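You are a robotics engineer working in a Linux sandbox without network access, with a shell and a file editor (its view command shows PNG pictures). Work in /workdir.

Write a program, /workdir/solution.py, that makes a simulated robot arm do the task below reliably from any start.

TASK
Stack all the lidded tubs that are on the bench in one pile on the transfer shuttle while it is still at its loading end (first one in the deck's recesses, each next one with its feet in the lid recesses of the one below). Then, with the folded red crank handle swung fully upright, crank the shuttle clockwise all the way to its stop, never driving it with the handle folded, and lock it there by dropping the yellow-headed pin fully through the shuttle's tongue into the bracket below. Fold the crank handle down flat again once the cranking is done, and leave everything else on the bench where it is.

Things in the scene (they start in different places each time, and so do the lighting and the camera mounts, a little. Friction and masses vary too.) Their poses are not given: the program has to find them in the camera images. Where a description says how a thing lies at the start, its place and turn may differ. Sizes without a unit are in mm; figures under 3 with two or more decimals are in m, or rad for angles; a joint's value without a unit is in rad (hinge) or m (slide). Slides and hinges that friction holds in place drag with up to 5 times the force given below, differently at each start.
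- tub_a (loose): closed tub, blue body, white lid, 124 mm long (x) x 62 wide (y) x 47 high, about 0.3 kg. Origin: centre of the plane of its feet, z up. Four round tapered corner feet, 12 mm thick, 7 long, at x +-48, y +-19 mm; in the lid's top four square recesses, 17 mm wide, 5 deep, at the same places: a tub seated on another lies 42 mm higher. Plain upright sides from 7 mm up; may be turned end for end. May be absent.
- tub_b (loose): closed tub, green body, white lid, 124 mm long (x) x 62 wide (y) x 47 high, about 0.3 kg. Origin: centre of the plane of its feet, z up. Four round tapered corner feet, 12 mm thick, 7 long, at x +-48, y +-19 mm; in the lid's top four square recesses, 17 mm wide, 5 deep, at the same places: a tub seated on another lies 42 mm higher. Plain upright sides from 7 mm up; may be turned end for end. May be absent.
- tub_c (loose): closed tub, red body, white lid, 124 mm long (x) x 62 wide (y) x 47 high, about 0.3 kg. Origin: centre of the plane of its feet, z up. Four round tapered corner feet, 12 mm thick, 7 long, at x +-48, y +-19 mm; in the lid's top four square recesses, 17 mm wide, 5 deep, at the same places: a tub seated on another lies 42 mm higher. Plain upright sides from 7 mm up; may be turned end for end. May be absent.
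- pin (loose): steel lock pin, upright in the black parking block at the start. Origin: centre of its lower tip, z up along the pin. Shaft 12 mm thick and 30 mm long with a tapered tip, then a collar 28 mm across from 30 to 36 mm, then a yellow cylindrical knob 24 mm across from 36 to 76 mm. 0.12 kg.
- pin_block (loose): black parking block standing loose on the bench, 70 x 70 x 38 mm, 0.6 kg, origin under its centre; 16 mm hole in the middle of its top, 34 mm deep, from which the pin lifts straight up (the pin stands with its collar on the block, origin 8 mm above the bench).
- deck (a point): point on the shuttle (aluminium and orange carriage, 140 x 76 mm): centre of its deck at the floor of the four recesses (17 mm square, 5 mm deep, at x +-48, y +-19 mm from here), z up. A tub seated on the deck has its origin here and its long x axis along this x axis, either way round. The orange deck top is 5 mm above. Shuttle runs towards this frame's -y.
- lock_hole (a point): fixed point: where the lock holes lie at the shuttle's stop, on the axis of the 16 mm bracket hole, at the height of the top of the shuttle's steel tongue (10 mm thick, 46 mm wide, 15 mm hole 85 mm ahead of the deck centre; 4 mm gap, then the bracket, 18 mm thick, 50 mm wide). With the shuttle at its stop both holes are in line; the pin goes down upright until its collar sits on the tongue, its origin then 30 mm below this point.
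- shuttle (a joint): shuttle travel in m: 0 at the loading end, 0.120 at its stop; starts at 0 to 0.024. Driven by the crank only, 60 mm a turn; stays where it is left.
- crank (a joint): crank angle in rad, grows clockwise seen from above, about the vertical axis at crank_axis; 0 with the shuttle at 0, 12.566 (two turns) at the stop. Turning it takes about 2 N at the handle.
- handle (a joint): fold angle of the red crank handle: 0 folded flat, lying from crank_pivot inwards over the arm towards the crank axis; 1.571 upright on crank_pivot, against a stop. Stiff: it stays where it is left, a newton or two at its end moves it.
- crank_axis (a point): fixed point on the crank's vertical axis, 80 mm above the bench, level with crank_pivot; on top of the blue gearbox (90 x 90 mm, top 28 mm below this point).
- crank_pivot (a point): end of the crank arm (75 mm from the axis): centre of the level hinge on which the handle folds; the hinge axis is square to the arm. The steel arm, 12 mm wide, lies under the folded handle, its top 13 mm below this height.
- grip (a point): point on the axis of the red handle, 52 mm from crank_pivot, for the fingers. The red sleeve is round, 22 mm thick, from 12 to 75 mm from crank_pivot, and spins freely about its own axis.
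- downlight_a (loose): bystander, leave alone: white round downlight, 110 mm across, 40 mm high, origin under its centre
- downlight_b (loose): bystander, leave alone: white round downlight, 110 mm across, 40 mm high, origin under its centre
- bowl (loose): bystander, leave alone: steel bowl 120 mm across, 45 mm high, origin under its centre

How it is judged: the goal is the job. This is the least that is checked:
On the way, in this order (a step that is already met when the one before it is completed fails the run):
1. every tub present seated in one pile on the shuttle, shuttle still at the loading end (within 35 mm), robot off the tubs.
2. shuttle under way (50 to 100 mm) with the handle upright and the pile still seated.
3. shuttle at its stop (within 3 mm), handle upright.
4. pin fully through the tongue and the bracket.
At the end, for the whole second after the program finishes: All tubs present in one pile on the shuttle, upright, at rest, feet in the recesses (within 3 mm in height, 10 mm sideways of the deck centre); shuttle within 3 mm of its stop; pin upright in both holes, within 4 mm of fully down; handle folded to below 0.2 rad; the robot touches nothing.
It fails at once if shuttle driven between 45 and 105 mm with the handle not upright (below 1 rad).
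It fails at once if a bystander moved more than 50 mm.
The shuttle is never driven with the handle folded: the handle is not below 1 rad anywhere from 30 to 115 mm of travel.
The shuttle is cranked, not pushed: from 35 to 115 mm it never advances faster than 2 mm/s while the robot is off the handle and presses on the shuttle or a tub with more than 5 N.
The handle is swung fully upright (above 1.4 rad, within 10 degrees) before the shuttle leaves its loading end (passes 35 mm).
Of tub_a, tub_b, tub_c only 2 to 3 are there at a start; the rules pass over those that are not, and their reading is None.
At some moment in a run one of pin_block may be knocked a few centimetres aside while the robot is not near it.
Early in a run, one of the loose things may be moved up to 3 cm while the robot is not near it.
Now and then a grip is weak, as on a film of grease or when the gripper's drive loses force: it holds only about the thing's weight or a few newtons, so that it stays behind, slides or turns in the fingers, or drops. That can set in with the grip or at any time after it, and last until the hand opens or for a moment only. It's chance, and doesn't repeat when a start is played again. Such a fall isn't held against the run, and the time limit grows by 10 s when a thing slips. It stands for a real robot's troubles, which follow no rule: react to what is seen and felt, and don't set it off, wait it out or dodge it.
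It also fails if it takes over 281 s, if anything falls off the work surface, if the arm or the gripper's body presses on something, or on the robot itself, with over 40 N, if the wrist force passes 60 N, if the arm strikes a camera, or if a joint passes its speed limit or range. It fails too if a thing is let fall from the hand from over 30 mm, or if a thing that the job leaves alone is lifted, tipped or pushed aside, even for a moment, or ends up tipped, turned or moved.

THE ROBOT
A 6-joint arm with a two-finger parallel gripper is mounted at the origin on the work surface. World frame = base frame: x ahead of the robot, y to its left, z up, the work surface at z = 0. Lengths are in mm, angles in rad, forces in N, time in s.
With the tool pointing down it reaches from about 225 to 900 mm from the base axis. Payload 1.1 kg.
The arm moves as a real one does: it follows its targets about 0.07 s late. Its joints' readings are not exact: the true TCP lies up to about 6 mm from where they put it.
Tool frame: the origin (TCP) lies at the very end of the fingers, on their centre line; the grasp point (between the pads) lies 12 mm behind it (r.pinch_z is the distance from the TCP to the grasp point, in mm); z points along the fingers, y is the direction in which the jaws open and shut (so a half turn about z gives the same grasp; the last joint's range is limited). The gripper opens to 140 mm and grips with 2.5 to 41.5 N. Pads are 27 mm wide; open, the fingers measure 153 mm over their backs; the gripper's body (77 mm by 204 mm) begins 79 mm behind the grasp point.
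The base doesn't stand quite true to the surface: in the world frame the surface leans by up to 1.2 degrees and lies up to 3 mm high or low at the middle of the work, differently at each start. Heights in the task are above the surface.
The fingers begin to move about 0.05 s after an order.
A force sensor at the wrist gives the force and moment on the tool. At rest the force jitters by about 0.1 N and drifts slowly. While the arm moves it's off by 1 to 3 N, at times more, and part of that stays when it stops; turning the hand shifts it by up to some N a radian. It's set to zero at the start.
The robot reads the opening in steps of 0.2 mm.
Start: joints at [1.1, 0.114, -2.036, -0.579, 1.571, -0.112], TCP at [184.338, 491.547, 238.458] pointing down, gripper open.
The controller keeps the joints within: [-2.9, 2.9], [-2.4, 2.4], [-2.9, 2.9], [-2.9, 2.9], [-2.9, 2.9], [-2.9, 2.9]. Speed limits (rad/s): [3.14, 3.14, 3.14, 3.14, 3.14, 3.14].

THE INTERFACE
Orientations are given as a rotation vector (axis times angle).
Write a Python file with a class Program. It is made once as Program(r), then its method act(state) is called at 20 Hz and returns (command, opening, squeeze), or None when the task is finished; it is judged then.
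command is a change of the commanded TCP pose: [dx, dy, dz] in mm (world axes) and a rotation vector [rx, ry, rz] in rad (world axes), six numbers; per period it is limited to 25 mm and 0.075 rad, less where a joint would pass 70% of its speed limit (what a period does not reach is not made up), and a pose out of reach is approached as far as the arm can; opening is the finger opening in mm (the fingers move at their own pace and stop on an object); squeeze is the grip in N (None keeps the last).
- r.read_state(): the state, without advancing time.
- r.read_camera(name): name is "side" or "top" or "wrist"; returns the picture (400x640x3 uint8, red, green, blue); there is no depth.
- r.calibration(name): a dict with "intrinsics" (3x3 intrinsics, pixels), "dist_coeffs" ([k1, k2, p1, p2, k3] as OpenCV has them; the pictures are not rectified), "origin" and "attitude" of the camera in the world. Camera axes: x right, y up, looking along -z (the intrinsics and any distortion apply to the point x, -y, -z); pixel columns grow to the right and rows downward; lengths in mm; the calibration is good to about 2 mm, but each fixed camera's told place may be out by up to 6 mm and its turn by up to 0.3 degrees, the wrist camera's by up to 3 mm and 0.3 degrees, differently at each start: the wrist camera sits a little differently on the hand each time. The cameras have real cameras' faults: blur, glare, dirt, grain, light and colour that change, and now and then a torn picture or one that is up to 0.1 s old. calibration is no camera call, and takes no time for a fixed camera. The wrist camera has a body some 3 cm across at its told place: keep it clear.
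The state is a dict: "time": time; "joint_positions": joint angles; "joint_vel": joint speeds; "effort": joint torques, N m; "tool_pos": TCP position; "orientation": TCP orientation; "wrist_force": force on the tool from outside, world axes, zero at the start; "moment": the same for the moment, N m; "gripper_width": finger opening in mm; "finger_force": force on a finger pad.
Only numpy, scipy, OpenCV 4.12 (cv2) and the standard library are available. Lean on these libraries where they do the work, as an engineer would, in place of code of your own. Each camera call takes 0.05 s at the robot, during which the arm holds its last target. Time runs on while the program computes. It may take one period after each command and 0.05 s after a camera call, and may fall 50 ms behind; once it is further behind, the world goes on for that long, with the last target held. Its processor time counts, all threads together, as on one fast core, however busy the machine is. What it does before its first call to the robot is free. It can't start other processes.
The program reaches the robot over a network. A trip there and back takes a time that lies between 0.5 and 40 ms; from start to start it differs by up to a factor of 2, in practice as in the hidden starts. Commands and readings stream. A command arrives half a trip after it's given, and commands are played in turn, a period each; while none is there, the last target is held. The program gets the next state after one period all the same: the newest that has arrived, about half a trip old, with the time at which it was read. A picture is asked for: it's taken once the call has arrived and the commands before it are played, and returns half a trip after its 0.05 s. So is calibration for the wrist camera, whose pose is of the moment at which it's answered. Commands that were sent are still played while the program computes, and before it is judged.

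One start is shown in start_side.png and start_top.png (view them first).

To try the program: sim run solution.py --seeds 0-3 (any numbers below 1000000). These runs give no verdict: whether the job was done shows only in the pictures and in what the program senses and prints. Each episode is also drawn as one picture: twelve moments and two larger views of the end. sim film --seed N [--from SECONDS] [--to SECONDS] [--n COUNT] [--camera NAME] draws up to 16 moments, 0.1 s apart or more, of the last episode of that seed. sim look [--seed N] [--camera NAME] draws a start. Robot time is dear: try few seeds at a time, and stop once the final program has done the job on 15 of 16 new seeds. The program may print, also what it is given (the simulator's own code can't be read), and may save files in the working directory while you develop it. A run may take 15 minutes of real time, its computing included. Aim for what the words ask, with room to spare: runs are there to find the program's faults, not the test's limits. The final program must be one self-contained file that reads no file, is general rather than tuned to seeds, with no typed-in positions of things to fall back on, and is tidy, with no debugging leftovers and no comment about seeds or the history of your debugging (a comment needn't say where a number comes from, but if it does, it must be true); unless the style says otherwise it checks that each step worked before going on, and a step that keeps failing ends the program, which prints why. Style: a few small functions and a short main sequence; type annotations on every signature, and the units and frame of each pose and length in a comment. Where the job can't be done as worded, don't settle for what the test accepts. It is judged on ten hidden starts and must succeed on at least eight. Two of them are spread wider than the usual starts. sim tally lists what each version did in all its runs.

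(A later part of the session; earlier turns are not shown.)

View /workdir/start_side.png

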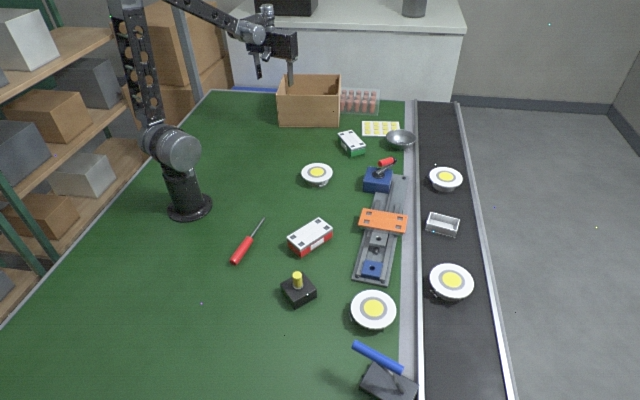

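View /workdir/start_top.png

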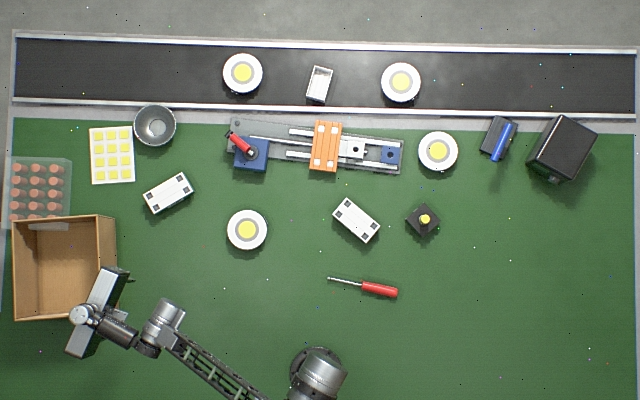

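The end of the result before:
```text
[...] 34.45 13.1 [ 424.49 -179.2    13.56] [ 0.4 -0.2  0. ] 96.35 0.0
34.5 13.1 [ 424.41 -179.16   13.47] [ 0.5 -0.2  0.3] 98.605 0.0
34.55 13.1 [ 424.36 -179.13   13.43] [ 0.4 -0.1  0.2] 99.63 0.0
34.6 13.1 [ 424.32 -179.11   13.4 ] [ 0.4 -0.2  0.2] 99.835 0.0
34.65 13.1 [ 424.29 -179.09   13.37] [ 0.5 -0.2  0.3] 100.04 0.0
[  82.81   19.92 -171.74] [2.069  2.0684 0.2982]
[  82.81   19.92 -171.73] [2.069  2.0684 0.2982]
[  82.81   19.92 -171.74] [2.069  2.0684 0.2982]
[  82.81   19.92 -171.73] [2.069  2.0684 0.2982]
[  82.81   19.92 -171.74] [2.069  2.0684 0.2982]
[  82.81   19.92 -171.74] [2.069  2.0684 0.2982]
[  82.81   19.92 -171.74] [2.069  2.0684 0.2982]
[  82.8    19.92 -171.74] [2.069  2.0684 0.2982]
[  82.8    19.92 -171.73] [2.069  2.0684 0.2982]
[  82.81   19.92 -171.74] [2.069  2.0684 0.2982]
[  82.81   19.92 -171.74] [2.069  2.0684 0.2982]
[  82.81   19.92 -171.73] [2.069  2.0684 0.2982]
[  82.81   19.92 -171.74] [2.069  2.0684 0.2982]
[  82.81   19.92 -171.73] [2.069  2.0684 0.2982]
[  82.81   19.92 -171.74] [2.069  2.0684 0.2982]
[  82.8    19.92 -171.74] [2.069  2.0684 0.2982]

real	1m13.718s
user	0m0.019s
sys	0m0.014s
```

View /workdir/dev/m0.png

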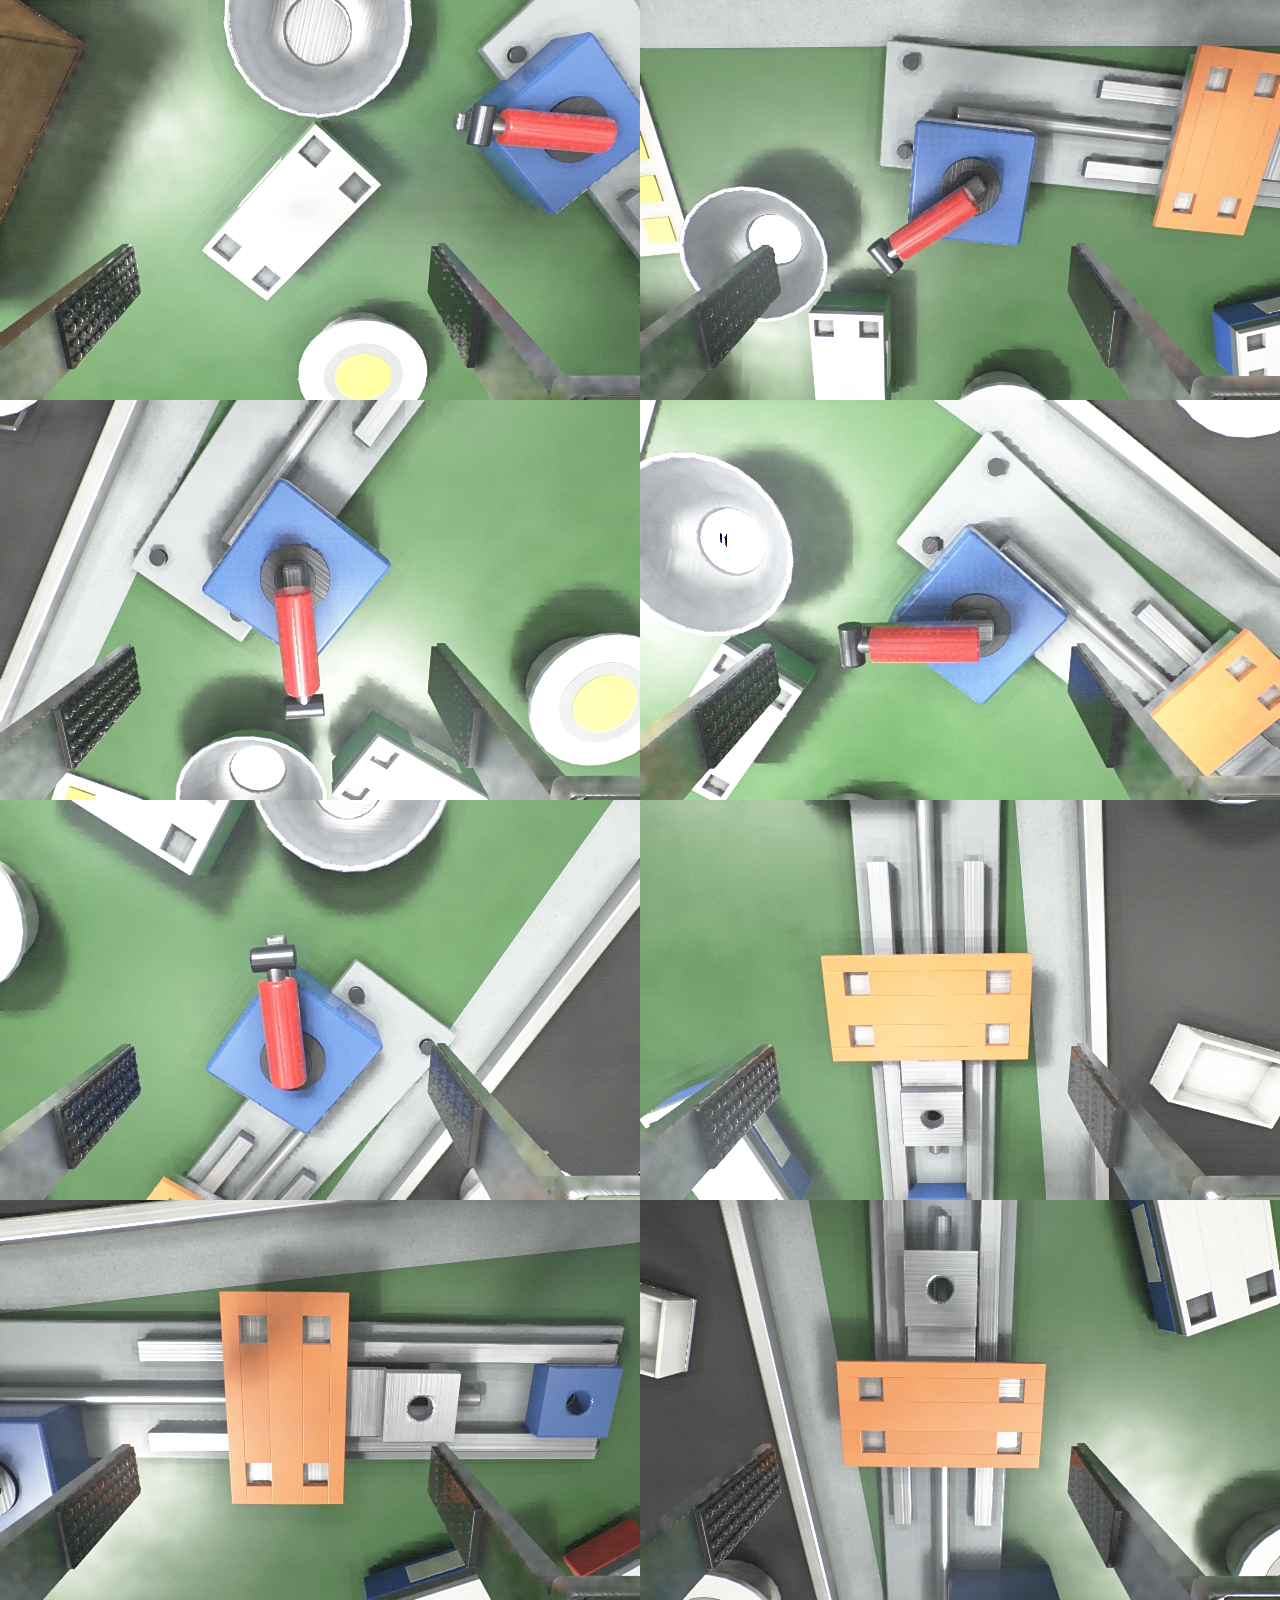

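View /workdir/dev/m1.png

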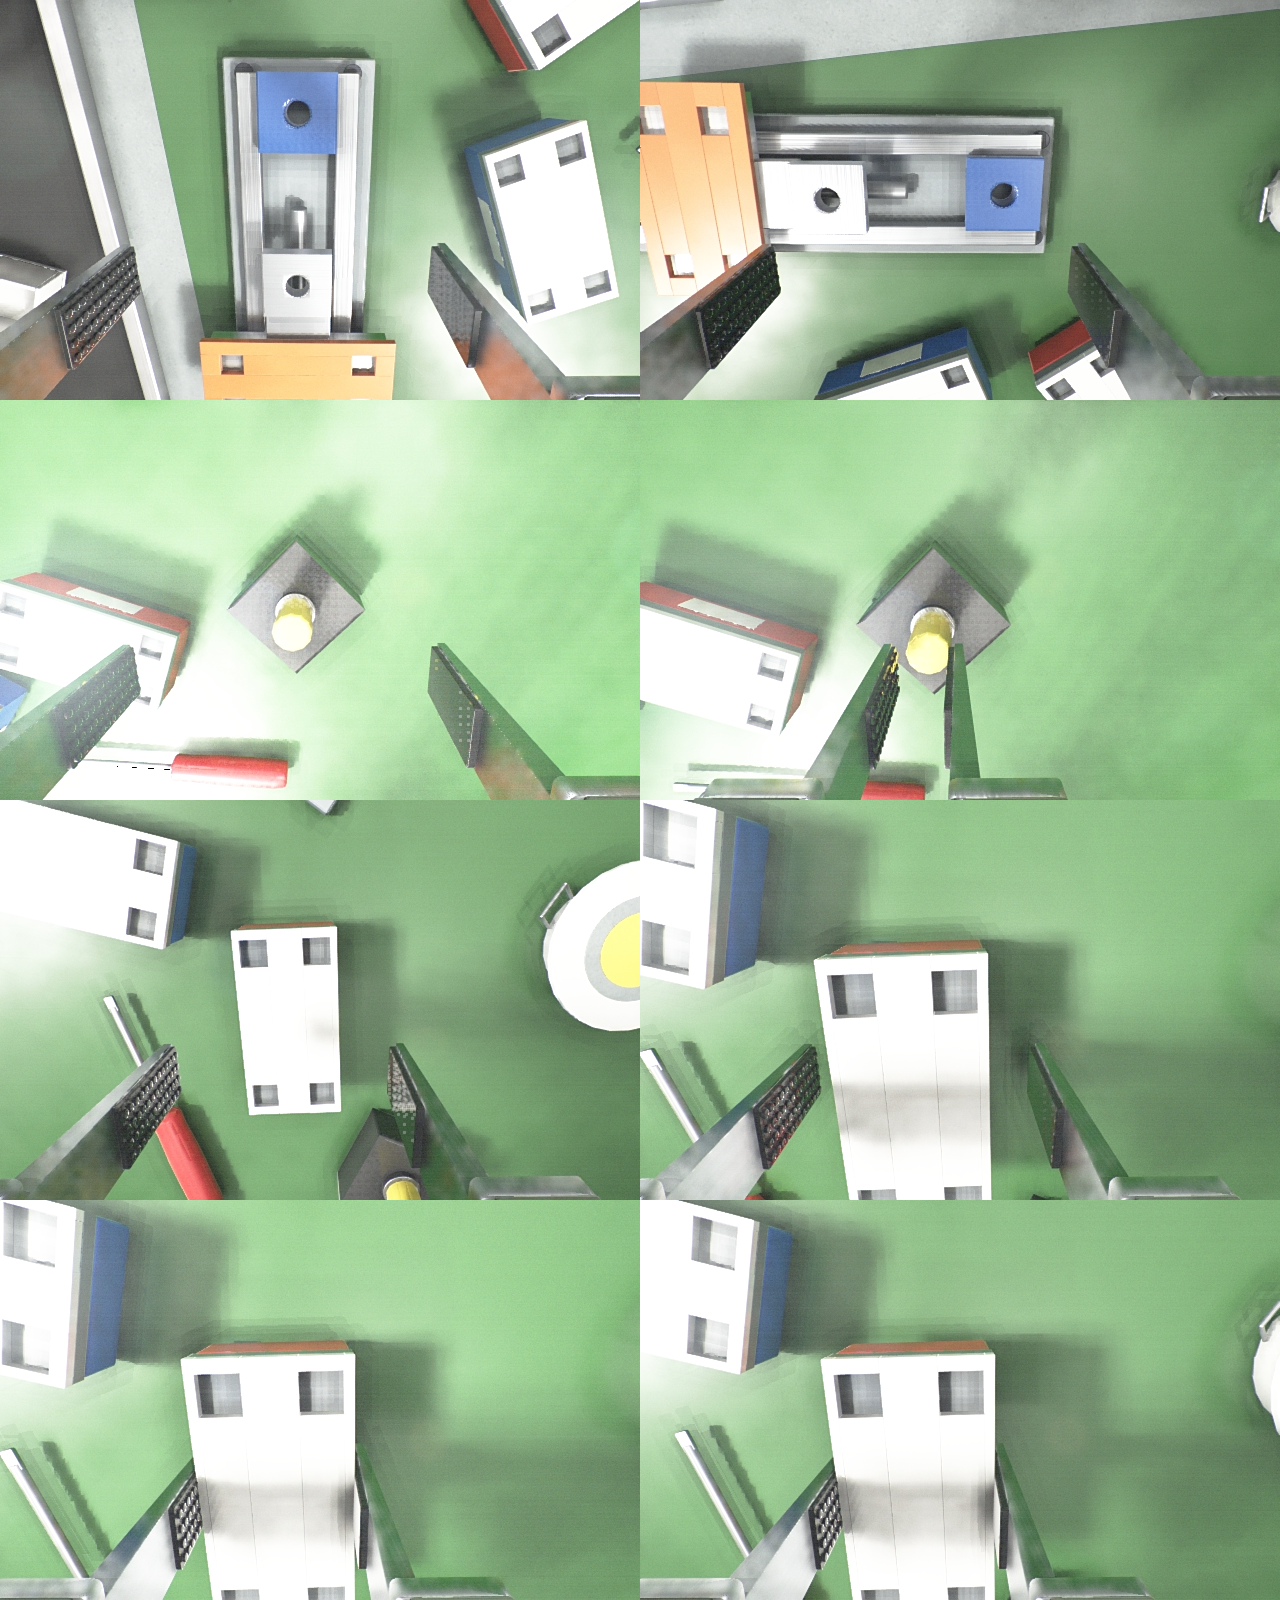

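```bash
cd /workdir/dev; cat > vis.py <<'E'
from __future__ import annotations
from dataclasses import dataclass, replace
from typing import Callable, Sequence
import cv2
import numpy as np
from scipy.ndimage import gaussian_filter1d
from scipy.optimize import least_squares
from scipy.spatial.transform import Rotation
Array = np.ndarray
inv=np.linalg.inv
def pose(position=(0, 0, 0), rotvec=(0, 0, 0)):
    m = np.eye(4)
    m[:3, :3], m[:3, 3] = cv2.Rodrigues(np.array(rotvec, float))[0], position
    return m
def apply(frame, points):
    return np.asarray(points, float) @ frame[:3, :3].T + frame[:3, 3]
def yaw_of(f): return float(np.arctan2(f[1,0],f[0,0]))
@dataclass
class View:
    image: Array
    intrinsics: Array
    distortion: Array
    frame: Array
    def project(self, points):
        local = apply(inv(self.frame), points)
        px = cv2.projectPoints(local.reshape(-1, 3), np.zeros(3), np.zeros(3), self.intrinsics, self.distortion)[0]
        return px.reshape(*local.shape[:-1], 2)
    def cast(self, pixels, plane):
        rays = cv2.undistortPoints(np.array(pixels, float).reshape(-1, 1, 2), self.intrinsics, self.distortion)[:, 0]
        camera = inv(plane) @ self.frame
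        rays = np.c_[rays, np.ones(len(rays))] @ camera[:3, :3].T
        return camera[:3, 3] - rays * camera[2, 3] / rays[:, 2:]
    def unfold(self, channel, plane, half, step):
        n = int(half / step)
        grid = np.array([[step, 0, -n * step], [0, step, -n * step], [0, 0, 0], [0, 0, 1]])
        to_ray = (inv(self.frame) @ plane @ grid)[:3]
        maps = cv2.initUndistortRectifyMap(self.intrinsics, self.distortion, inv(to_ray), np.eye(3), (2 * n + 1,) * 2, cv2.CV_32FC1)
        return cv2.remap(channel(self.image), *maps, cv2.INTER_LINEAR, borderMode=cv2.BORDER_REPLICATE)
def white(i): return np.minimum(i[...,0],i[...,2])
def orange(i): return i[...,0]-i[...,2]
def blue(i): return np.maximum(i[...,2]-np.maximum(i[...,0],i[...,1]),0)
def red(i): return i[...,0]-i[...,1]-np.abs(i[...,1]-i[...,2])
def yellow(i): return np.minimum(i[...,0],i[...,1])-i[...,2]-np.abs(i[...,0]-i[...,1])
def rectangle(l,w,c=(0,0)): return np.array([[1,1],[-1,1],[-1,-1],[1,-1]])*[l/2,w/2]+c
def circle(d,n=24):
    a=np.linspace(0,2*np.pi,n,endpoint=False); return d/2*np.c_[np.cos(a),np.sin(a)]
class Face:
    def __init__(self, channel, rim, holes):
        self.channel,self.rim,self.holes=channel,rim,holes
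        P,N=[],[]
        for poly in [rim]+[h[::-1] for h in holes]:
            for a,b in zip(poly,np.roll(poly,-1,0)):
                L=np.linalg.norm(b-a)
                for t in np.linspace(0,1,max(int(L/2.5),3))[1:-1]:
                    P.append([*(a+t*(b-a)),0]);N.append([(b-a)[1]/L,(a-b)[0]/L,0])
        self.points,self.normals=np.array(P),np.array(N)
REC=[rectangle(17,17,c) for c in rectangle(96,38)]
LID=Face(white,rectangle(124,62),REC)
DECK=Face(orange,rectangle(140,76),REC)
GEAR=Face(blue,rectangle(90,90),[])
BRK=Face(blue,rectangle(50,50),[circle(16)])
TON=Face(white,rectangle(46,46),[circle(15)])
def search(view,face,plane,half,yaws,step,count=1):
    n=int((np.linalg.norm(face.rim,axis=1).max()+6)/step)
    pic=view.unfold(face.channel,plane,half+n*step,step)
    S=[]
    for y in yaws:
        t=np.zeros((2*n+1,)*2,np.uint8); R=pose(rotvec=(0,0,y))[:2,:2]
        cv2.fillPoly(t,[np.int32(np.round((p@R.T/step+n)*16)) for p in [face.rim]+face.holes],255,cv2.LINE_AA,4)
        S.append(cv2.matchTemplate(pic,np.float32(t),cv2.TM_CCOEFF_NORMED))
    S=np.array(S);best=S.max(0);out=[]
    for _ in range(count):
        _,sc,_,(c,r)=cv2.minMaxLoc(best)
        m=len(best)//2
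        out.append((sc,plane@pose(((c-m)*step,(r-m)*step,0),(0,0,yaws[S[:,r,c].argmax()]))))
        cv2.circle(best,(c,r),int(55/step),-1,-1)
    return out
def edges(view,face,frame,reach):
    t=np.arange(-reach,reach+.01,.25)
    ends=view.project(apply(frame,face.points+np.array([-reach,reach])[:,None,None]*face.normals))
    px=np.float32(np.linspace(*ends,len(t),axis=1))
    prof=cv2.remap(face.channel(view.image),px,None,cv2.INTER_CUBIC)
    fall=-gaussian_filter1d(prof,2,axis=1,order=1,mode='nearest')
    k=fall.argmax(1);i=np.arange(len(k))
    ok=(k>1)&(k<len(t)-2)&(fall[i,k]>1.5)&((px>1)&(px<[638,398])).all((1,2))
    return i[ok],px[i,k][ok]
def miss(view,face,frame,idx,px):
    return ((view.cast(px,frame)-face.points[idx])*face.normals[idx]).sum(1)
def fit(view,face,guess,spread):
    x=np.zeros(7);sp=np.r_[spread,.3]
    at=lambda x:guess@pose((x*sp)[:3],(x*sp)[3:6])
    for reach in (6,3,2):
        e=edges(view,face,at(x),reach)
        r=least_squares(lambda x:np.r_[(miss(view,face,at(x),*e)-x[6]*sp[6])/(reach/6),x*.5],x,loss='cauchy',max_nfev=15)
        x=r.x
    return at(x),np.sum(abs(r.fun[:-7])<2)/len(face.points),x[6]*.3,np.median(abs(r.fun[:-7]))/3
def mk(imgs,c):
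    return View(np.float32(np.median(imgs,0)),c['intrinsics'],c['dist_coeffs'],pose(c['origin'],c['attitude'])@pose(rotvec=(np.pi,0,0)))
def show(f): return np.r_[f[:3,3].round(2),np.degrees(Rotation.from_matrix(f[:3,:3]).as_euler('zyx'))[::-1].round(2)]
E
cat > t1.py <<'E'
from vis import *
import pickle,time
np.set_printoptions(suppress=True,linewidth=150)
D,L=pickle.load(open('ex.pkl','rb'))
V={k:mk(v[0],v[1]) for k,v in D.items()}
H={k:pose(v[2]['tool_pos'],v[2]['orientation']) for k,v in D.items()}
def allfit():
  for nm,face,p,y,ks in [('deck',DECK,(626,85,55),-.1,['deck0','deck1','deck2']),('gear',GEAR,(600,279,52),-.1,['crank0','crank1','crank2','crank3']),('brk',BRK,(604,-109,30),-.1,['lock0','lock1','deck0']),('ton',TON,(618,0,45),-.1,['lock0','lock1','deck0','deck2']),('t2',LID,(424,-179,47),.5,['t2','t2low','t2grip']),('t3',LID,(428,392,47),0,['t3']),('t1',LID,(448,-22,47),1.8,['lock0'])]:
    for k in ks:
        t=time.process_time()
        sc,g=search(V[k],face,pose(p,(0,0,y)),20,np.radians(np.arange(-15,16,3)),1.5)[0]
        f,q,b,m=fit(V[k],face,g,[5,5,5,.02,.02,.1])
        print(nm,k,round(sc,2),show(f),np.round([q,b,m,time.process_time()-t],2))
allfit()
ks=['deck0','deck1','deck2']
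F=[fit(V[k],DECK,search(V[k],DECK,pose((626,85,55),(0,0,-.1)),20,[0],1.5)[0][1],[5,5,5,.02,.02,.1])[0] for k in ks]
E=[edges(V[k],DECK,f,2) for k,f in zip(ks,F)]
mount=inv(H['deck0'])@V['deck0'].frame
sp=np.r_[5,5,5,.02,.02,.1,2,2,2,.003,.003,.003,.3]
def res(x):
    y=x*sp
    return np.concatenate([(miss(replace(V[k],frame=V[k].frame@pose(y[6:9],y[9:12])),DECK,F[0]@pose(y[:3],y[3:6]),*e)-y[12])/.5 for k,e in zip(ks,E)]+[x])
r=least_squares(res,np.zeros(13),loss='soft_l1');y=r.x*sp
print(show(F[0]@pose(y[:3],y[3:6])),y[6:9],np.degrees(y[9:12]),y[12],np.median(abs(r.fun))*.5)
for k in V: V[k].frame=V[k].frame@pose(y[6:9],y[9:12])
allfit()
E
OMP_NUM_THREADS=1 python3 t1.py
```

```text
deck deck0 0.89 [620.35  87.3   44.1    1.71   0.11  -6.36] [0.91 0.29 0.08 0.04]
deck deck1 0.92 [622.73  87.01  43.6    0.25   0.1   -6.23] [0.96 0.67 0.15 0.03]
deck deck2 0.92 [621.1   89.84  43.57   1.06  -0.22  -6.29] [0.96 0.44 0.17 0.03]
gear crank0 0.73 [590.64 284.58  52.4    1.4   -0.44  -6.3 ] [ 0.89 -0.22  0.12  0.03]
gear crank1 0.73 [591.21 286.63  52.74   0.89  -0.05  -6.21] [ 0.9  -0.12  0.1   0.03]
gear crank2 0.71 [591.99 283.36  53.54   1.48  -0.75  -6.2 ] [ 0.87 -0.11  0.07  0.03]
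gear crank3 0.7 [594.73 283.99  53.53   0.22  -0.09  -6.4 ] [ 0.88 -0.16  0.12  0.03]
brk lock0 0.96 [ 599.55 -105.35   31.71    0.13    0.46   -6.47] [0.98 0.05 0.06 0.03]
brk lock1 0.96 [ 599.83 -107.85   34.37    0.3    -0.3    -6.13] [ 0.96 -0.02  0.06  0.03]
brk deck0 0.92 [ 599.67 -105.47   32.81   -0.32   -0.42   -6.  ] [0.79 0.01 0.02 0.02]
ton lock0 0.51 [611.36   4.95  48.4    3.03  -1.13  -6.4 ] [ 0.98 -0.31  0.07  0.02]
ton lock1 0.55 [617.77  -7.57  77.26  -6.57  18.78  -2.39] [ 0.55 -0.23  0.24  0.04]
ton deck0 0.61 [612.32   3.73  50.13  -1.57  -2.64  -5.53] [ 0.94 -0.48  0.07  0.03]
ton deck2 0.36 [611.73   5.23  50.87   0.83   4.76  -6.32] [ 0.98 -0.37  0.07  0.03]
t2 t2 0.93 [ 420.9  -179.51   48.02    0.86    0.07   30.65] [1.   0.25 0.01 0.03]
t2 t2low 0.8 [ 421.04 -180.25   48.23    0.82    0.37   30.69] [0.74 0.27 0.03 0.03]
t2 t2grip 0.68 [ 421.85 -181.91   48.45    0.86    0.12   30.04] [0.65 0.23 0.06 0.03]
t3 t3 0.86 [419.17 389.74  54.01   1.13   0.98  -2.5 ] [0.98 0.41 0.08 0.03]
t1 lock0 0.8 [442.78 -18.35  49.19   0.96  -0.47 104.75] [0.99 0.38 0.12 0.03]
[621.91  88.45  43.26   0.45   0.09  -6.29] [-2.51573035 -0.4568804  -0.3348906 ] [0.20018434 0.31641845 0.05505957] 0.5173838887124502 0.1690853008489286
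deck deck0 0.89 [621.82  88.3   43.93   1.34  -0.05  -6.32] [0.91 0.29 0.06 0.03]
deck deck1 0.92 [621.89  88.55  43.44   0.41  -0.25  -6.19] [0.96 0.66 0.15 0.03]
deck deck2 0.92 [621.98  88.33  43.37   0.88   0.11  -6.27] [0.96 0.44 0.18 0.03]
gear crank0 0.73 [592.16 285.43  52.28   1.06  -0.63  -6.3 ] [ 0.89 -0.21  0.12  0.03]
gear crank1 0.73 [592.84 285.99  52.66   0.5    0.    -6.19] [ 0.9  -0.12  0.11  0.03]
gear crank2 0.71 [592.53 285.03  53.42   1.32  -1.06  -6.17] [ 0.87 -0.1   0.05  0.03]
gear crank3 0.7 [593.09 284.69  53.32   0.51  -0.28  -6.41] [ 0.88 -0.18  0.12  0.03]
brk lock0 0.96 [ 600.53 -106.84   31.75   -0.13    0.52   -6.44] [0.98 0.05 0.05 0.03]
brk lock1 0.97 [ 601.35 -106.9    34.45   -0.03   -0.59   -6.09] [ 0.97 -0.01  0.05  0.03]
brk deck0 0.92 [ 601.2  -104.75   33.46   -0.61   -0.35   -5.88] [ 0.79 -0.01  0.02  0.03]
ton lock0 0.51 [612.36   3.46  48.11   2.93  -0.8   -6.34] [ 0.98 -0.31  0.06  0.03]
ton lock1 0.55 [618.99  -6.18  77.45  -6.09  12.83  -2.48] [ 0.59 -0.32  0.28  0.04]
ton deck0 0.61 [613.99   4.87  50.97  -2.1   -3.04  -5.5 ] [ 0.94 -0.48  0.08  0.03]
ton deck2 0.36 [612.71   3.72  50.74   0.97   4.36  -6.23] [ 0.99 -0.38  0.09  0.03]
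t2 t2 0.92 [ 421.51 -177.85   47.78    0.67   -0.23   30.69] [1.   0.25 0.01 0.03]
t2 t2low 0.8 [ 421.14 -178.27   48.04    0.6     0.02   30.72] [0.74 0.27 0.01 0.03]
t2 t2grip 0.68 [ 421.92 -179.97   48.22    0.64   -0.15   30.09] [0.66 0.24 0.04 0.03]
t3 t3 0.86 [419.69 391.43  53.91   1.08   0.54  -2.46] [0.98 0.41 0.05 0.03]
t1 lock0 0.8 [443.8  -19.89  49.92   0.78  -0.09 104.79] [0.99 0.37 0.12 0.03]
```

```bash
cd /workdir/dev; cat > t2.py <<'E'
from vis import *
import pickle,glob,time
np.set_printoptions(suppress=True,linewidth=150)
c=pickle.load(open(glob.glob('cap_*')[0],'rb'))['top'][1]
T=[]
for s in range(1,41):
    im=cv2.imread(f'../pics/look_{s}.png');v=mk([im[...,::-1]],c);t=time.process_time()
    a=search(v,LID,pose((450,0,47)),650,np.radians(np.arange(0,180,6)),2.5,5)
    d=search(v,DECK,pose((450,0,43)),650,np.radians(np.arange(0,180,6)),3,2)
    g=search(v,GEAR,d[0][1]@pose((0,0,9)),260,[0],2.5,2)
    print(s,[round(x[0],2) for x in a],[round(x[0],2) for x in d],[round(x[0],2) for x in g],(inv(d[0][1])@g[0][1])[:2,3].round(),show(d[0][1])[[0,1,5]],round(time.process_time()-t,1))
    T.append(im[85:335,60:540])
for k in (0,1): cv2.imwrite(f'm{k}.png',np.vstack([np.hstack(T[i:i+4]) for i in range(8+16*k,24+16*k,4)]))
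E
OMP_NUM_THREADS=1 python3 t2.py
```

View /workdir/dev/m0.png

View /workdir/dev/m1.png

```text
1 [0.95, 0.93, 0.92, 0.72, 0.7] [0.97, 0.58] [0.68, 0.67] [-52. 185.] [591.  69.   6.] 0.2
2 [0.94, 0.94, 0.73, 0.72, 0.7] [0.96, 0.57] [0.71, 0.44] [  48. -192.] [639. -48. 174.] 0.2
3 [0.94, 0.93, 0.92, 0.66, 0.66] [0.96, 0.58] [0.69, 0.52] [-45. 190.] [669. -96.   0.] 0.2
4 [0.94, 0.92, 0.91, 0.72, 0.7] [0.96, 0.62] [0.74, 0.46] [  45. -200.] [621. -12. 174.] 0.2
5 [0.94, 0.93, 0.88, 0.76, 0.73] [0.94, 0.76] [0.7, 0.66] [-40. 208.] [669. -51.   0.] 0.2
6 [0.95, 0.93, 0.73, 0.73, 0.72] [0.95, 0.57] [0.68, 0.51] [  60. -185.] [603.  78. 174.] 0.2
7 [0.95, 0.94, 0.71, 0.69, 0.68] [0.97, 0.57] [0.72, 0.45] [  50. -192.] [558.  57. 174.] 0.2
8 [0.92, 0.91, 0.74, 0.72, 0.69] [0.95, 0.75] [0.72, 0.62] [-55. 185.] [645.  39.   0.] 0.2
9 [0.9, 0.89, 0.81, 0.72, 0.72] [0.95, 0.58] [0.72, 0.49] [-42. 187.] [645.  27.   6.] 0.2
10 [0.93, 0.93, 0.75, 0.73, 0.71] [0.97, 0.59] [0.73, 0.67] [  48. -200.] [630. -24. 174.] 0.2
11 [0.86, 0.84, 0.75, 0.73, 0.73] [0.83, 0.61] [0.78, 0.43] [  45. -198.] [615.   9. 174.] 0.2
12 [0.97, 0.88, 0.82, 0.77, 0.74] [0.97, 0.6] [0.73, 0.47] [  52. -200.] [585.  12. 174.] 0.2
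13 [0.91, 0.9, 0.86, 0.78, 0.76] [0.95, 0.57] [0.76, 0.46] [  60. -192.] [642. -30. 174.] 0.2
14 [0.94, 0.94, 0.84, 0.72, 0.7] [0.95, 0.6] [0.75, 0.49] [-42. 202.] [675. -75.   6.] 0.2
15 [0.91, 0.91, 0.88, 0.73, 0.71] [0.97, 0.58] [0.74, 0.45] [  42. -190.] [624. -39. 174.] 0.2
16 [0.91, 0.87, 0.71, 0.7, 0.69] [0.96, 0.62] [0.73, 0.45] [-45. 190.] [636.  18.   0.] 0.2
17 [0.94, 0.93, 0.77, 0.74, 0.73] [0.96, 0.6] [0.75, 0.65] [  60. -195.] [669.  63. 174.] 0.2
18 [0.8, 0.79, 0.73, 0.73, 0.7] [0.93, 0.7] [0.73, 0.45] [  42. -190.] [636. -33. 174.] 0.2
19 [0.94, 0.92, 0.71, 0.71, 0.68] [0.97, 0.6] [0.73, 0.47] [  48. -185.] [630. 132. 174.] 0.3
20 [0.94, 0.93, 0.73, 0.72, 0.71] [0.94, 0.68] [0.67, 0.57] [-50. 190.] [687.  -6.   0.] 0.2
21 [0.95, 0.92, 0.87, 0.68, 0.68] [0.96, 0.59] [0.72, 0.46] [  52. -190.] [588.  36. 174.] 0.2
22 [0.92, 0.88, 0.68, 0.68, 0.66] [0.95, 0.6] [0.72, 0.51] [-60. 205.] [657. -75.   0.] 0.2
23 [0.93, 0.91, 0.89, 0.66, 0.65] [0.92, 0.61] [0.74, 0.42] [  42. -185.] [663. -30. 174.] 0.2
24 [0.94, 0.93, 0.83, 0.77, 0.74] [0.95, 0.67] [0.74, 0.44] [-42. 198.] [669. -69.   0.] 0.2
25 [0.93, 0.92, 0.82, 0.71, 0.71] [0.95, 0.59] [0.71, 0.55] [-48. 195.] [663. -12.   0.] 0.2
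26 [0.95, 0.95, 0.76, 0.72, 0.68] [0.95, 0.77] [0.74, 0.7] [-8. 88.] [609. -87.   0.] 0.2
27 [0.94, 0.93, 0.86, 0.65, 0.63] [0.95, 0.57] [0.73, 0.44] [  52. -190.] [684.  93. 174.] 0.2
28 [0.91, 0.83, 0.68, 0.65, 0.64] [0.96, 0.68] [0.71, 0.46] [  45. -202.] [ 624. -102.  174.] 0.2
29 [0.96, 0.95, 0.91, 0.73, 0.7] [0.95, 0.6] [0.68, 0.43] [-42. 210.] [654. -90.   0.] 0.2
30 [0.95, 0.93, 0.93, 0.73, 0.69] [0.95, 0.61] [0.71, 0.53] [-55. 182.] [618.  54.   0.] 0.2
31 [0.91, 0.91, 0.89, 0.73, 0.72] [0.94, 0.57] [0.74, 0.48] [-42. 200.] [657.   9.   0.] 0.2
32 [0.95, 0.78, 0.75, 0.71, 0.7] [0.95, 0.59] [0.76, 0.46] [-45. 195.] [678.  87.   0.] 0.2
33 [0.94, 0.93, 0.73, 0.72, 0.69] [0.98, 0.65] [0.74, 0.46] [  52. -190.] [ 621. -111.  174.] 0.2
34 [0.95, 0.92, 0.78, 0.75, 0.67] [0.96, 0.6] [0.71, 0.42] [-50. 192.] [618.  60.   0.] 0.2
35 [0.93, 0.93, 0.9, 0.74, 0.72] [0.97, 0.58] [0.73, 0.52] [-52. 202.] [651.  48.   6.] 0.2
36 [0.97, 0.94, 0.89, 0.71, 0.69] [0.94, 0.59] [0.7, 0.51] [-38. 192.] [669. -36.   0.] 0.2
37 [0.96, 0.84, 0.76, 0.73, 0.72] [0.95, 0.65] [0.75, 0.58] [-40. 202.] [549. -63.   6.] 0.2
38 [0.95, 0.93, 0.93, 0.67, 0.67] [0.96, 0.59] [0.75, 0.45] [-50. 200.] [ 585. -123.    0.] 0.2
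39 [0.92, 0.89, 0.85, 0.75, 0.74] [0.93, 0.58] [0.73, 0.61] [-38. 192.] [660.  39.   0.] 0.2
40 [0.94, 0.93, 0.73, 0.7, 0.7] [0.97, 0.6] [0.73, 0.47] [  50. -200.] [549.  87. 174.] 0.2
```

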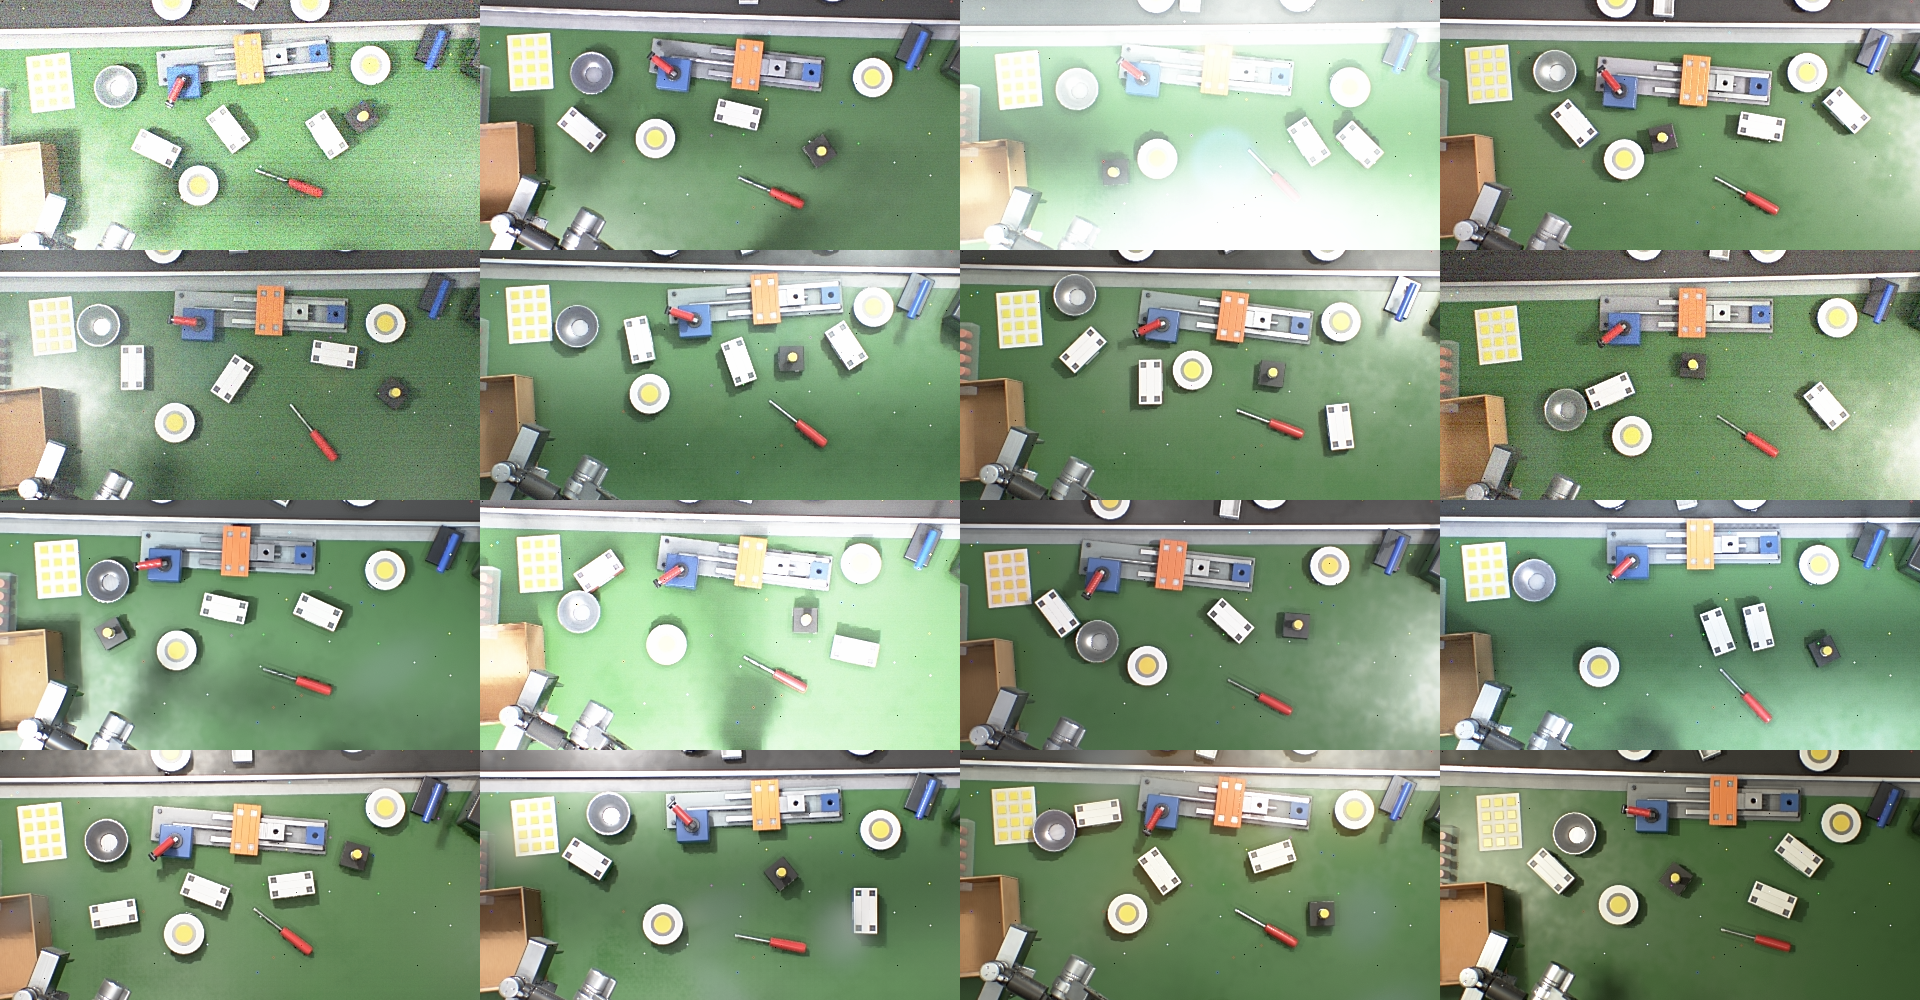

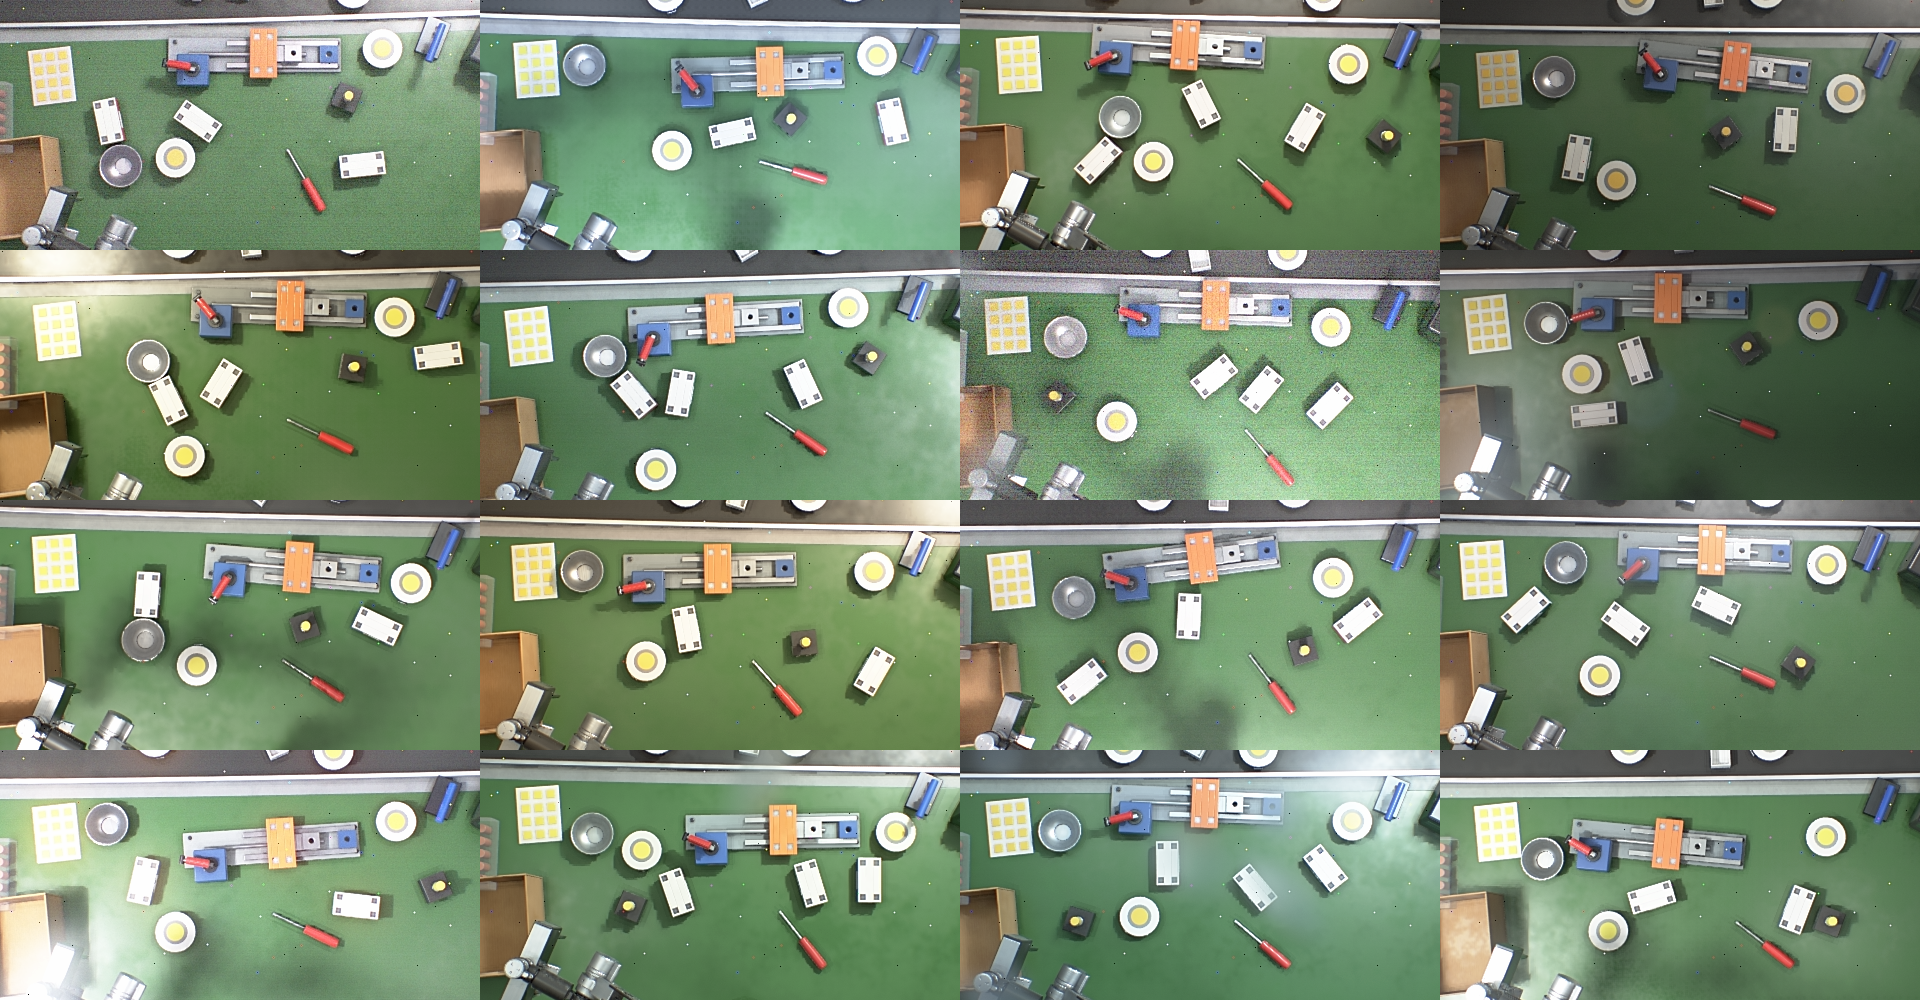

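```bash
cd /workdir/dev; cat > t2.py <<'E'
from vis import *
import pickle,glob,time
np.set_printoptions(suppress=True,linewidth=150)
c=pickle.load(open(glob.glob('cap_*')[0],'rb'))['top'][1]
def bp(p): return cv2.GaussianBlur(p,(0,0),1)-cv2.GaussianBlur(p,(0,0),2.5)
def search(view,face,plane,half,yaws,step,count=1):
    n=int((np.linalg.norm(face.rim,axis=1).max())/step)+4
    pic=bp(view.unfold(face.channel,plane,half+n*step,step))
    pic/=np.sqrt(cv2.GaussianBlur(pic*pic,(0,0),4))+1
    S=[]
    for y in yaws:
        t=np.zeros((2*n+1,)*2,np.uint8); R=pose(rotvec=(0,0,y))[:2,:2]
        cv2.fillPoly(t,[np.int32(np.round((p@R.T/step+n)*16)) for p in [face.rim]+face.holes],255,cv2.LINE_8,4)
        big=np.zeros((4*(2*n+1),)*2,np.uint8)
        cv2.fillPoly(big,[np.int32(np.round((p@R.T/step+n)*4+1.5)) for p in [face.rim]+face.holes],255)
        t=cv2.resize(big,t.shape,interpolation=cv2.INTER_AREA)
        m=np.float32(cv2.dilate(t,np.ones((5,5)))>0); t=bp(np.float32(t))*m
        S.append(cv2.matchTemplate(pic,t,cv2.TM_CCORR)/np.sqrt(cv2.matchTemplate(pic*pic,m,cv2.TM_CCORR)+.05*m.sum())/np.linalg.norm(t))
    S=np.array(S);best=S.max(0);out=[]
    for _ in range(count):
        _,sc,_,(c,r)=cv2.minMaxLoc(best)
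        m=len(best)//2
        out.append((sc,plane@pose(((c-m)*step,(r-m)*step,0),(0,0,yaws[S[:,r,c].argmax()]))))
        cv2.circle(best,(c,r),int(55/step),-1,-1)
    return out
def pin(v):
    pl=pose((450,0,70));st=2.5
    Y=v.unfold(lambda i:np.minimum(i[...,0],i[...,1])-i[...,2],pl,650,st);G=v.unfold(lambda i:i[...,1],pl,650,st)
    r=np.hypot(*np.mgrid[-13:14,-13:14])*st
    disc=np.float32(r<10);disc/=disc.sum();ring=np.float32((r>20)&(r<31));ring/=ring.sum()
    sc=np.sqrt(np.maximum(cv2.filter2D(Y,-1,disc-ring),0)*np.maximum(cv2.filter2D(G,-1,disc)-cv2.dilate(cv2.blur(G,(3,3)),np.uint8(ring>0)),0))
    o=[]
    for _ in range(2):
        _,s,_,(c,r)=cv2.minMaxLoc(sc);o.append((round(s),450+(c-260)*st,(r-260)*st));cv2.circle(sc,(c,r),20,-1,-1)
    return o
for s in range(1,41):
    im=cv2.imread(f'../pics/look_{s}.png');v=mk([im[...,::-1]],c);t=time.process_time()
    a=search(v,LID,pose((450,0,47)),650,np.radians(np.arange(0,180,4)),2.5,5)
    d=search(v,DECK,pose((450,0,43)),650,np.radians(np.arange(-90,90,4)),2.5,2)
    g=[search(v,GEAR,d[0][1]@pose((-50*k,197*k,9)),30,[0],2.5)[0] for k in (1,-1)]
    print(s,[round(x[0],2) for x in a],[round(x[0],2) for x in d],[round(x[0],2) for x in g],pin(v),round(time.process_time()-t,1))
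E
OMP_NUM_THREADS=1 python3 t2.py
```

```text
1 [0.91, 0.88, 0.88, 0.45, 0.45] [0.89, 0.52] [0.65, 0.31] [(114, 335.0, 377.5), (25, 630.0, 412.5)] 0.9
2 [0.9, 0.87, 0.42, 0.4, 0.4] [0.87, 0.46] [0.59, 0.22] [(128, 467.5, -317.5), (6, 82.5, 352.5)] 0.7
3 [0.89, 0.85, 0.83, 0.43, 0.43] [0.86, 0.47] [0.65, 0.37] [(101, 417.5, -170.0), (16, 595.0, -392.5)] 0.7
4 [0.88, 0.84, 0.82, 0.41, 0.41] [0.85, 0.46] [0.62, 0.27] [(117, 500.0, 285.0), (18, 637.5, 395.0)] 0.7
5 [0.86, 0.85, 0.77, 0.5, 0.44] [0.87, 0.55] [0.6, 0.27] [(94, 540.0, 7.5), (13, 787.5, 647.5)] 0.7
6 [0.89, 0.85, 0.42, 0.41, 0.41] [0.88, 0.47] [0.62, 0.14] [(107, 352.5, -437.5), (25, 705.0, 447.5)] 0.7
7 [0.9, 0.89, 0.41, 0.4, 0.4] [0.87, 0.47] [0.64, 0.29] [(127, 447.5, -257.5), (11, 572.5, -375.0)] 0.7
8 [0.91, 0.82, 0.48, 0.47, 0.41] [0.9, 0.53] [0.66, 0.23] [(103, 362.5, -235.0), (21, 562.5, 435.0)] 0.7
9 [0.82, 0.78, 0.76, 0.45, 0.43] [0.75, 0.4] [0.54, 0.18] [(85, 477.5, -287.5), (9, 292.5, 165.0)] 0.7
10 [0.89, 0.85, 0.46, 0.44, 0.41] [0.88, 0.44] [0.64, 0.19] [(119, 382.5, -227.5), (19, 627.5, 402.5)] 0.7
11 [0.8, 0.73, 0.41, 0.38, 0.38] [0.68, 0.47] [0.6, 0.16] [(51, 330.0, 290.0), (11, 782.5, 650.0)] 0.7
12 [0.88, 0.87, 0.87, 0.49, 0.48] [0.82, 0.45] [0.61, 0.28] [(118, 422.5, 102.5), (17, 552.5, 217.5)] 0.7
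13 [0.9, 0.9, 0.87, 0.43, 0.43] [0.86, 0.48] [0.64, 0.17] [(113, 405.0, -372.5), (15, 60.0, 330.0)] 0.7
14 [0.9, 0.87, 0.85, 0.43, 0.41] [0.83, 0.67] [0.67, 0.34] [(87, 505.0, -147.5), (11, 410.0, 245.0)] 0.7
15 [0.87, 0.87, 0.86, 0.41, 0.41] [0.83, 0.49] [0.62, 0.19] [(101, 462.5, -147.5), (17, 602.5, 152.5)] 0.7
16 [0.87, 0.86, 0.46, 0.4, 0.4] [0.88, 0.46] [0.62, 0.28] [(122, 485.0, 17.5), (11, 787.5, 650.0)] 0.7
17 [0.88, 0.85, 0.45, 0.43, 0.4] [0.85, 0.52] [0.66, 0.31] [(71, 440.0, 412.5), (15, 650.0, -82.5)] 0.7
18 [0.65, 0.64, 0.39, 0.39, 0.38] [0.73, 0.48] [0.6, 0.18] [(24, 470.0, -185.0), (11, 1007.5, 145.0)] 0.7
19 [0.9, 0.87, 0.47, 0.41, 0.39] [0.89, 0.43] [0.64, 0.29] [(107, 457.5, -217.5), (19, 602.5, 322.5)] 0.7
20 [0.94, 0.89, 0.43, 0.42, 0.4] [0.81, 0.48] [0.62, 0.17] [(111, 382.5, -352.5), (24, 597.5, 472.5)] 0.7
21 [0.9, 0.89, 0.89, 0.41, 0.39] [0.83, 0.45] [0.63, 0.29] [(116, 512.5, -270.0), (10, 642.5, -350.0)] 0.7
22 [0.89, 0.86, 0.42, 0.41, 0.4] [0.82, 0.54] [0.63, 0.22] [(120, 462.5, -117.5), (11, 580.0, -390.0)] 0.7
23 [0.89, 0.87, 0.85, 0.41, 0.4] [0.83, 0.48] [0.63, 0.18] [(115, 350.0, -287.5), (11, -35.0, 32.5)] 0.7
24 [0.9, 0.88, 0.86, 0.42, 0.39] [0.9, 0.51] [0.6, 0.23] [(117, 450.0, 65.0), (15, 80.0, 332.5)] 0.7
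25 [0.88, 0.86, 0.82, 0.46, 0.45] [0.85, 0.43] [0.6, 0.38] [(94, 535.0, -247.5), (15, 330.0, 395.0)] 0.7
26 [0.87, 0.85, 0.43, 0.38, 0.38] [0.89, 0.44] [0.59, 0.3] [(106, 475.0, -145.0), (28, 647.5, 432.5)] 0.7
27 [0.87, 0.86, 0.85, 0.41, 0.4] [0.84, 0.49] [0.62, 0.25] [(121, 425.0, -462.5), (23, 652.5, 287.5)] 0.6
28 [0.87, 0.78, 0.4, 0.4, 0.39] [0.86, 0.46] [0.6, 0.28] [(74, 440.0, -75.0), (23, 600.0, 102.5)] 0.7
29 [0.92, 0.87, 0.85, 0.44, 0.41] [0.83, 0.48] [0.57, 0.24] [(137, 477.5, -262.5), (14, 50.0, 302.5)] 0.7
30 [0.91, 0.87, 0.83, 0.44, 0.41] [0.88, 0.5] [0.66, 0.33] [(92, 505.0, -365.0), (14, 790.0, 650.0)] 0.7
31 [0.88, 0.87, 0.82, 0.41, 0.41] [0.84, 0.41] [0.63, 0.3] [(97, 402.5, 447.5), (23, 615.0, 207.5)] 0.7
32 [0.87, 0.83, 0.45, 0.41, 0.4] [0.89, 0.47] [0.66, 0.29] [(91, 535.0, -132.5), (16, -35.0, 20.0)] 0.7
33 [0.89, 0.89, 0.5, 0.47, 0.42] [0.86, 0.49] [0.67, 0.28] [(125, 452.5, -130.0), (10, 80.0, 332.5)] 0.7
34 [0.88, 0.86, 0.43, 0.43, 0.42] [0.86, 0.44] [0.56, 0.15] [(116, 407.5, -182.5), (20, 570.0, 247.5)] 0.7
35 [0.88, 0.85, 0.83, 0.52, 0.51] [0.87, 0.45] [0.66, 0.38] [(108, 385.0, -235.0), (18, 555.0, 412.5)] 0.7
36 [0.92, 0.9, 0.87, 0.45, 0.42] [0.88, 0.55] [0.68, 0.24] [(120, 350.0, -280.0), (10, 170.0, 647.5)] 0.7
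37 [0.85, 0.79, 0.45, 0.44, 0.4] [0.79, 0.44] [0.65, 0.28] [(93, 420.0, -490.0), (11, 547.5, -202.5)] 0.7
38 [0.9, 0.89, 0.88, 0.39, 0.38] [0.85, 0.5] [0.63, 0.14] [(123, 375.0, 302.5), (15, 560.0, 427.5)] 0.7
39 [0.87, 0.87, 0.83, 0.49, 0.48] [0.87, 0.52] [0.65, 0.27] [(114, 335.0, 390.0), (29, 622.5, 230.0)] 0.7
40 [0.88, 0.84, 0.43, 0.41, 0.4] [0.9, 0.46] [0.64, 0.24] [(119, 327.5, -360.0), (12, 515.0, 292.5)] 0.7
```

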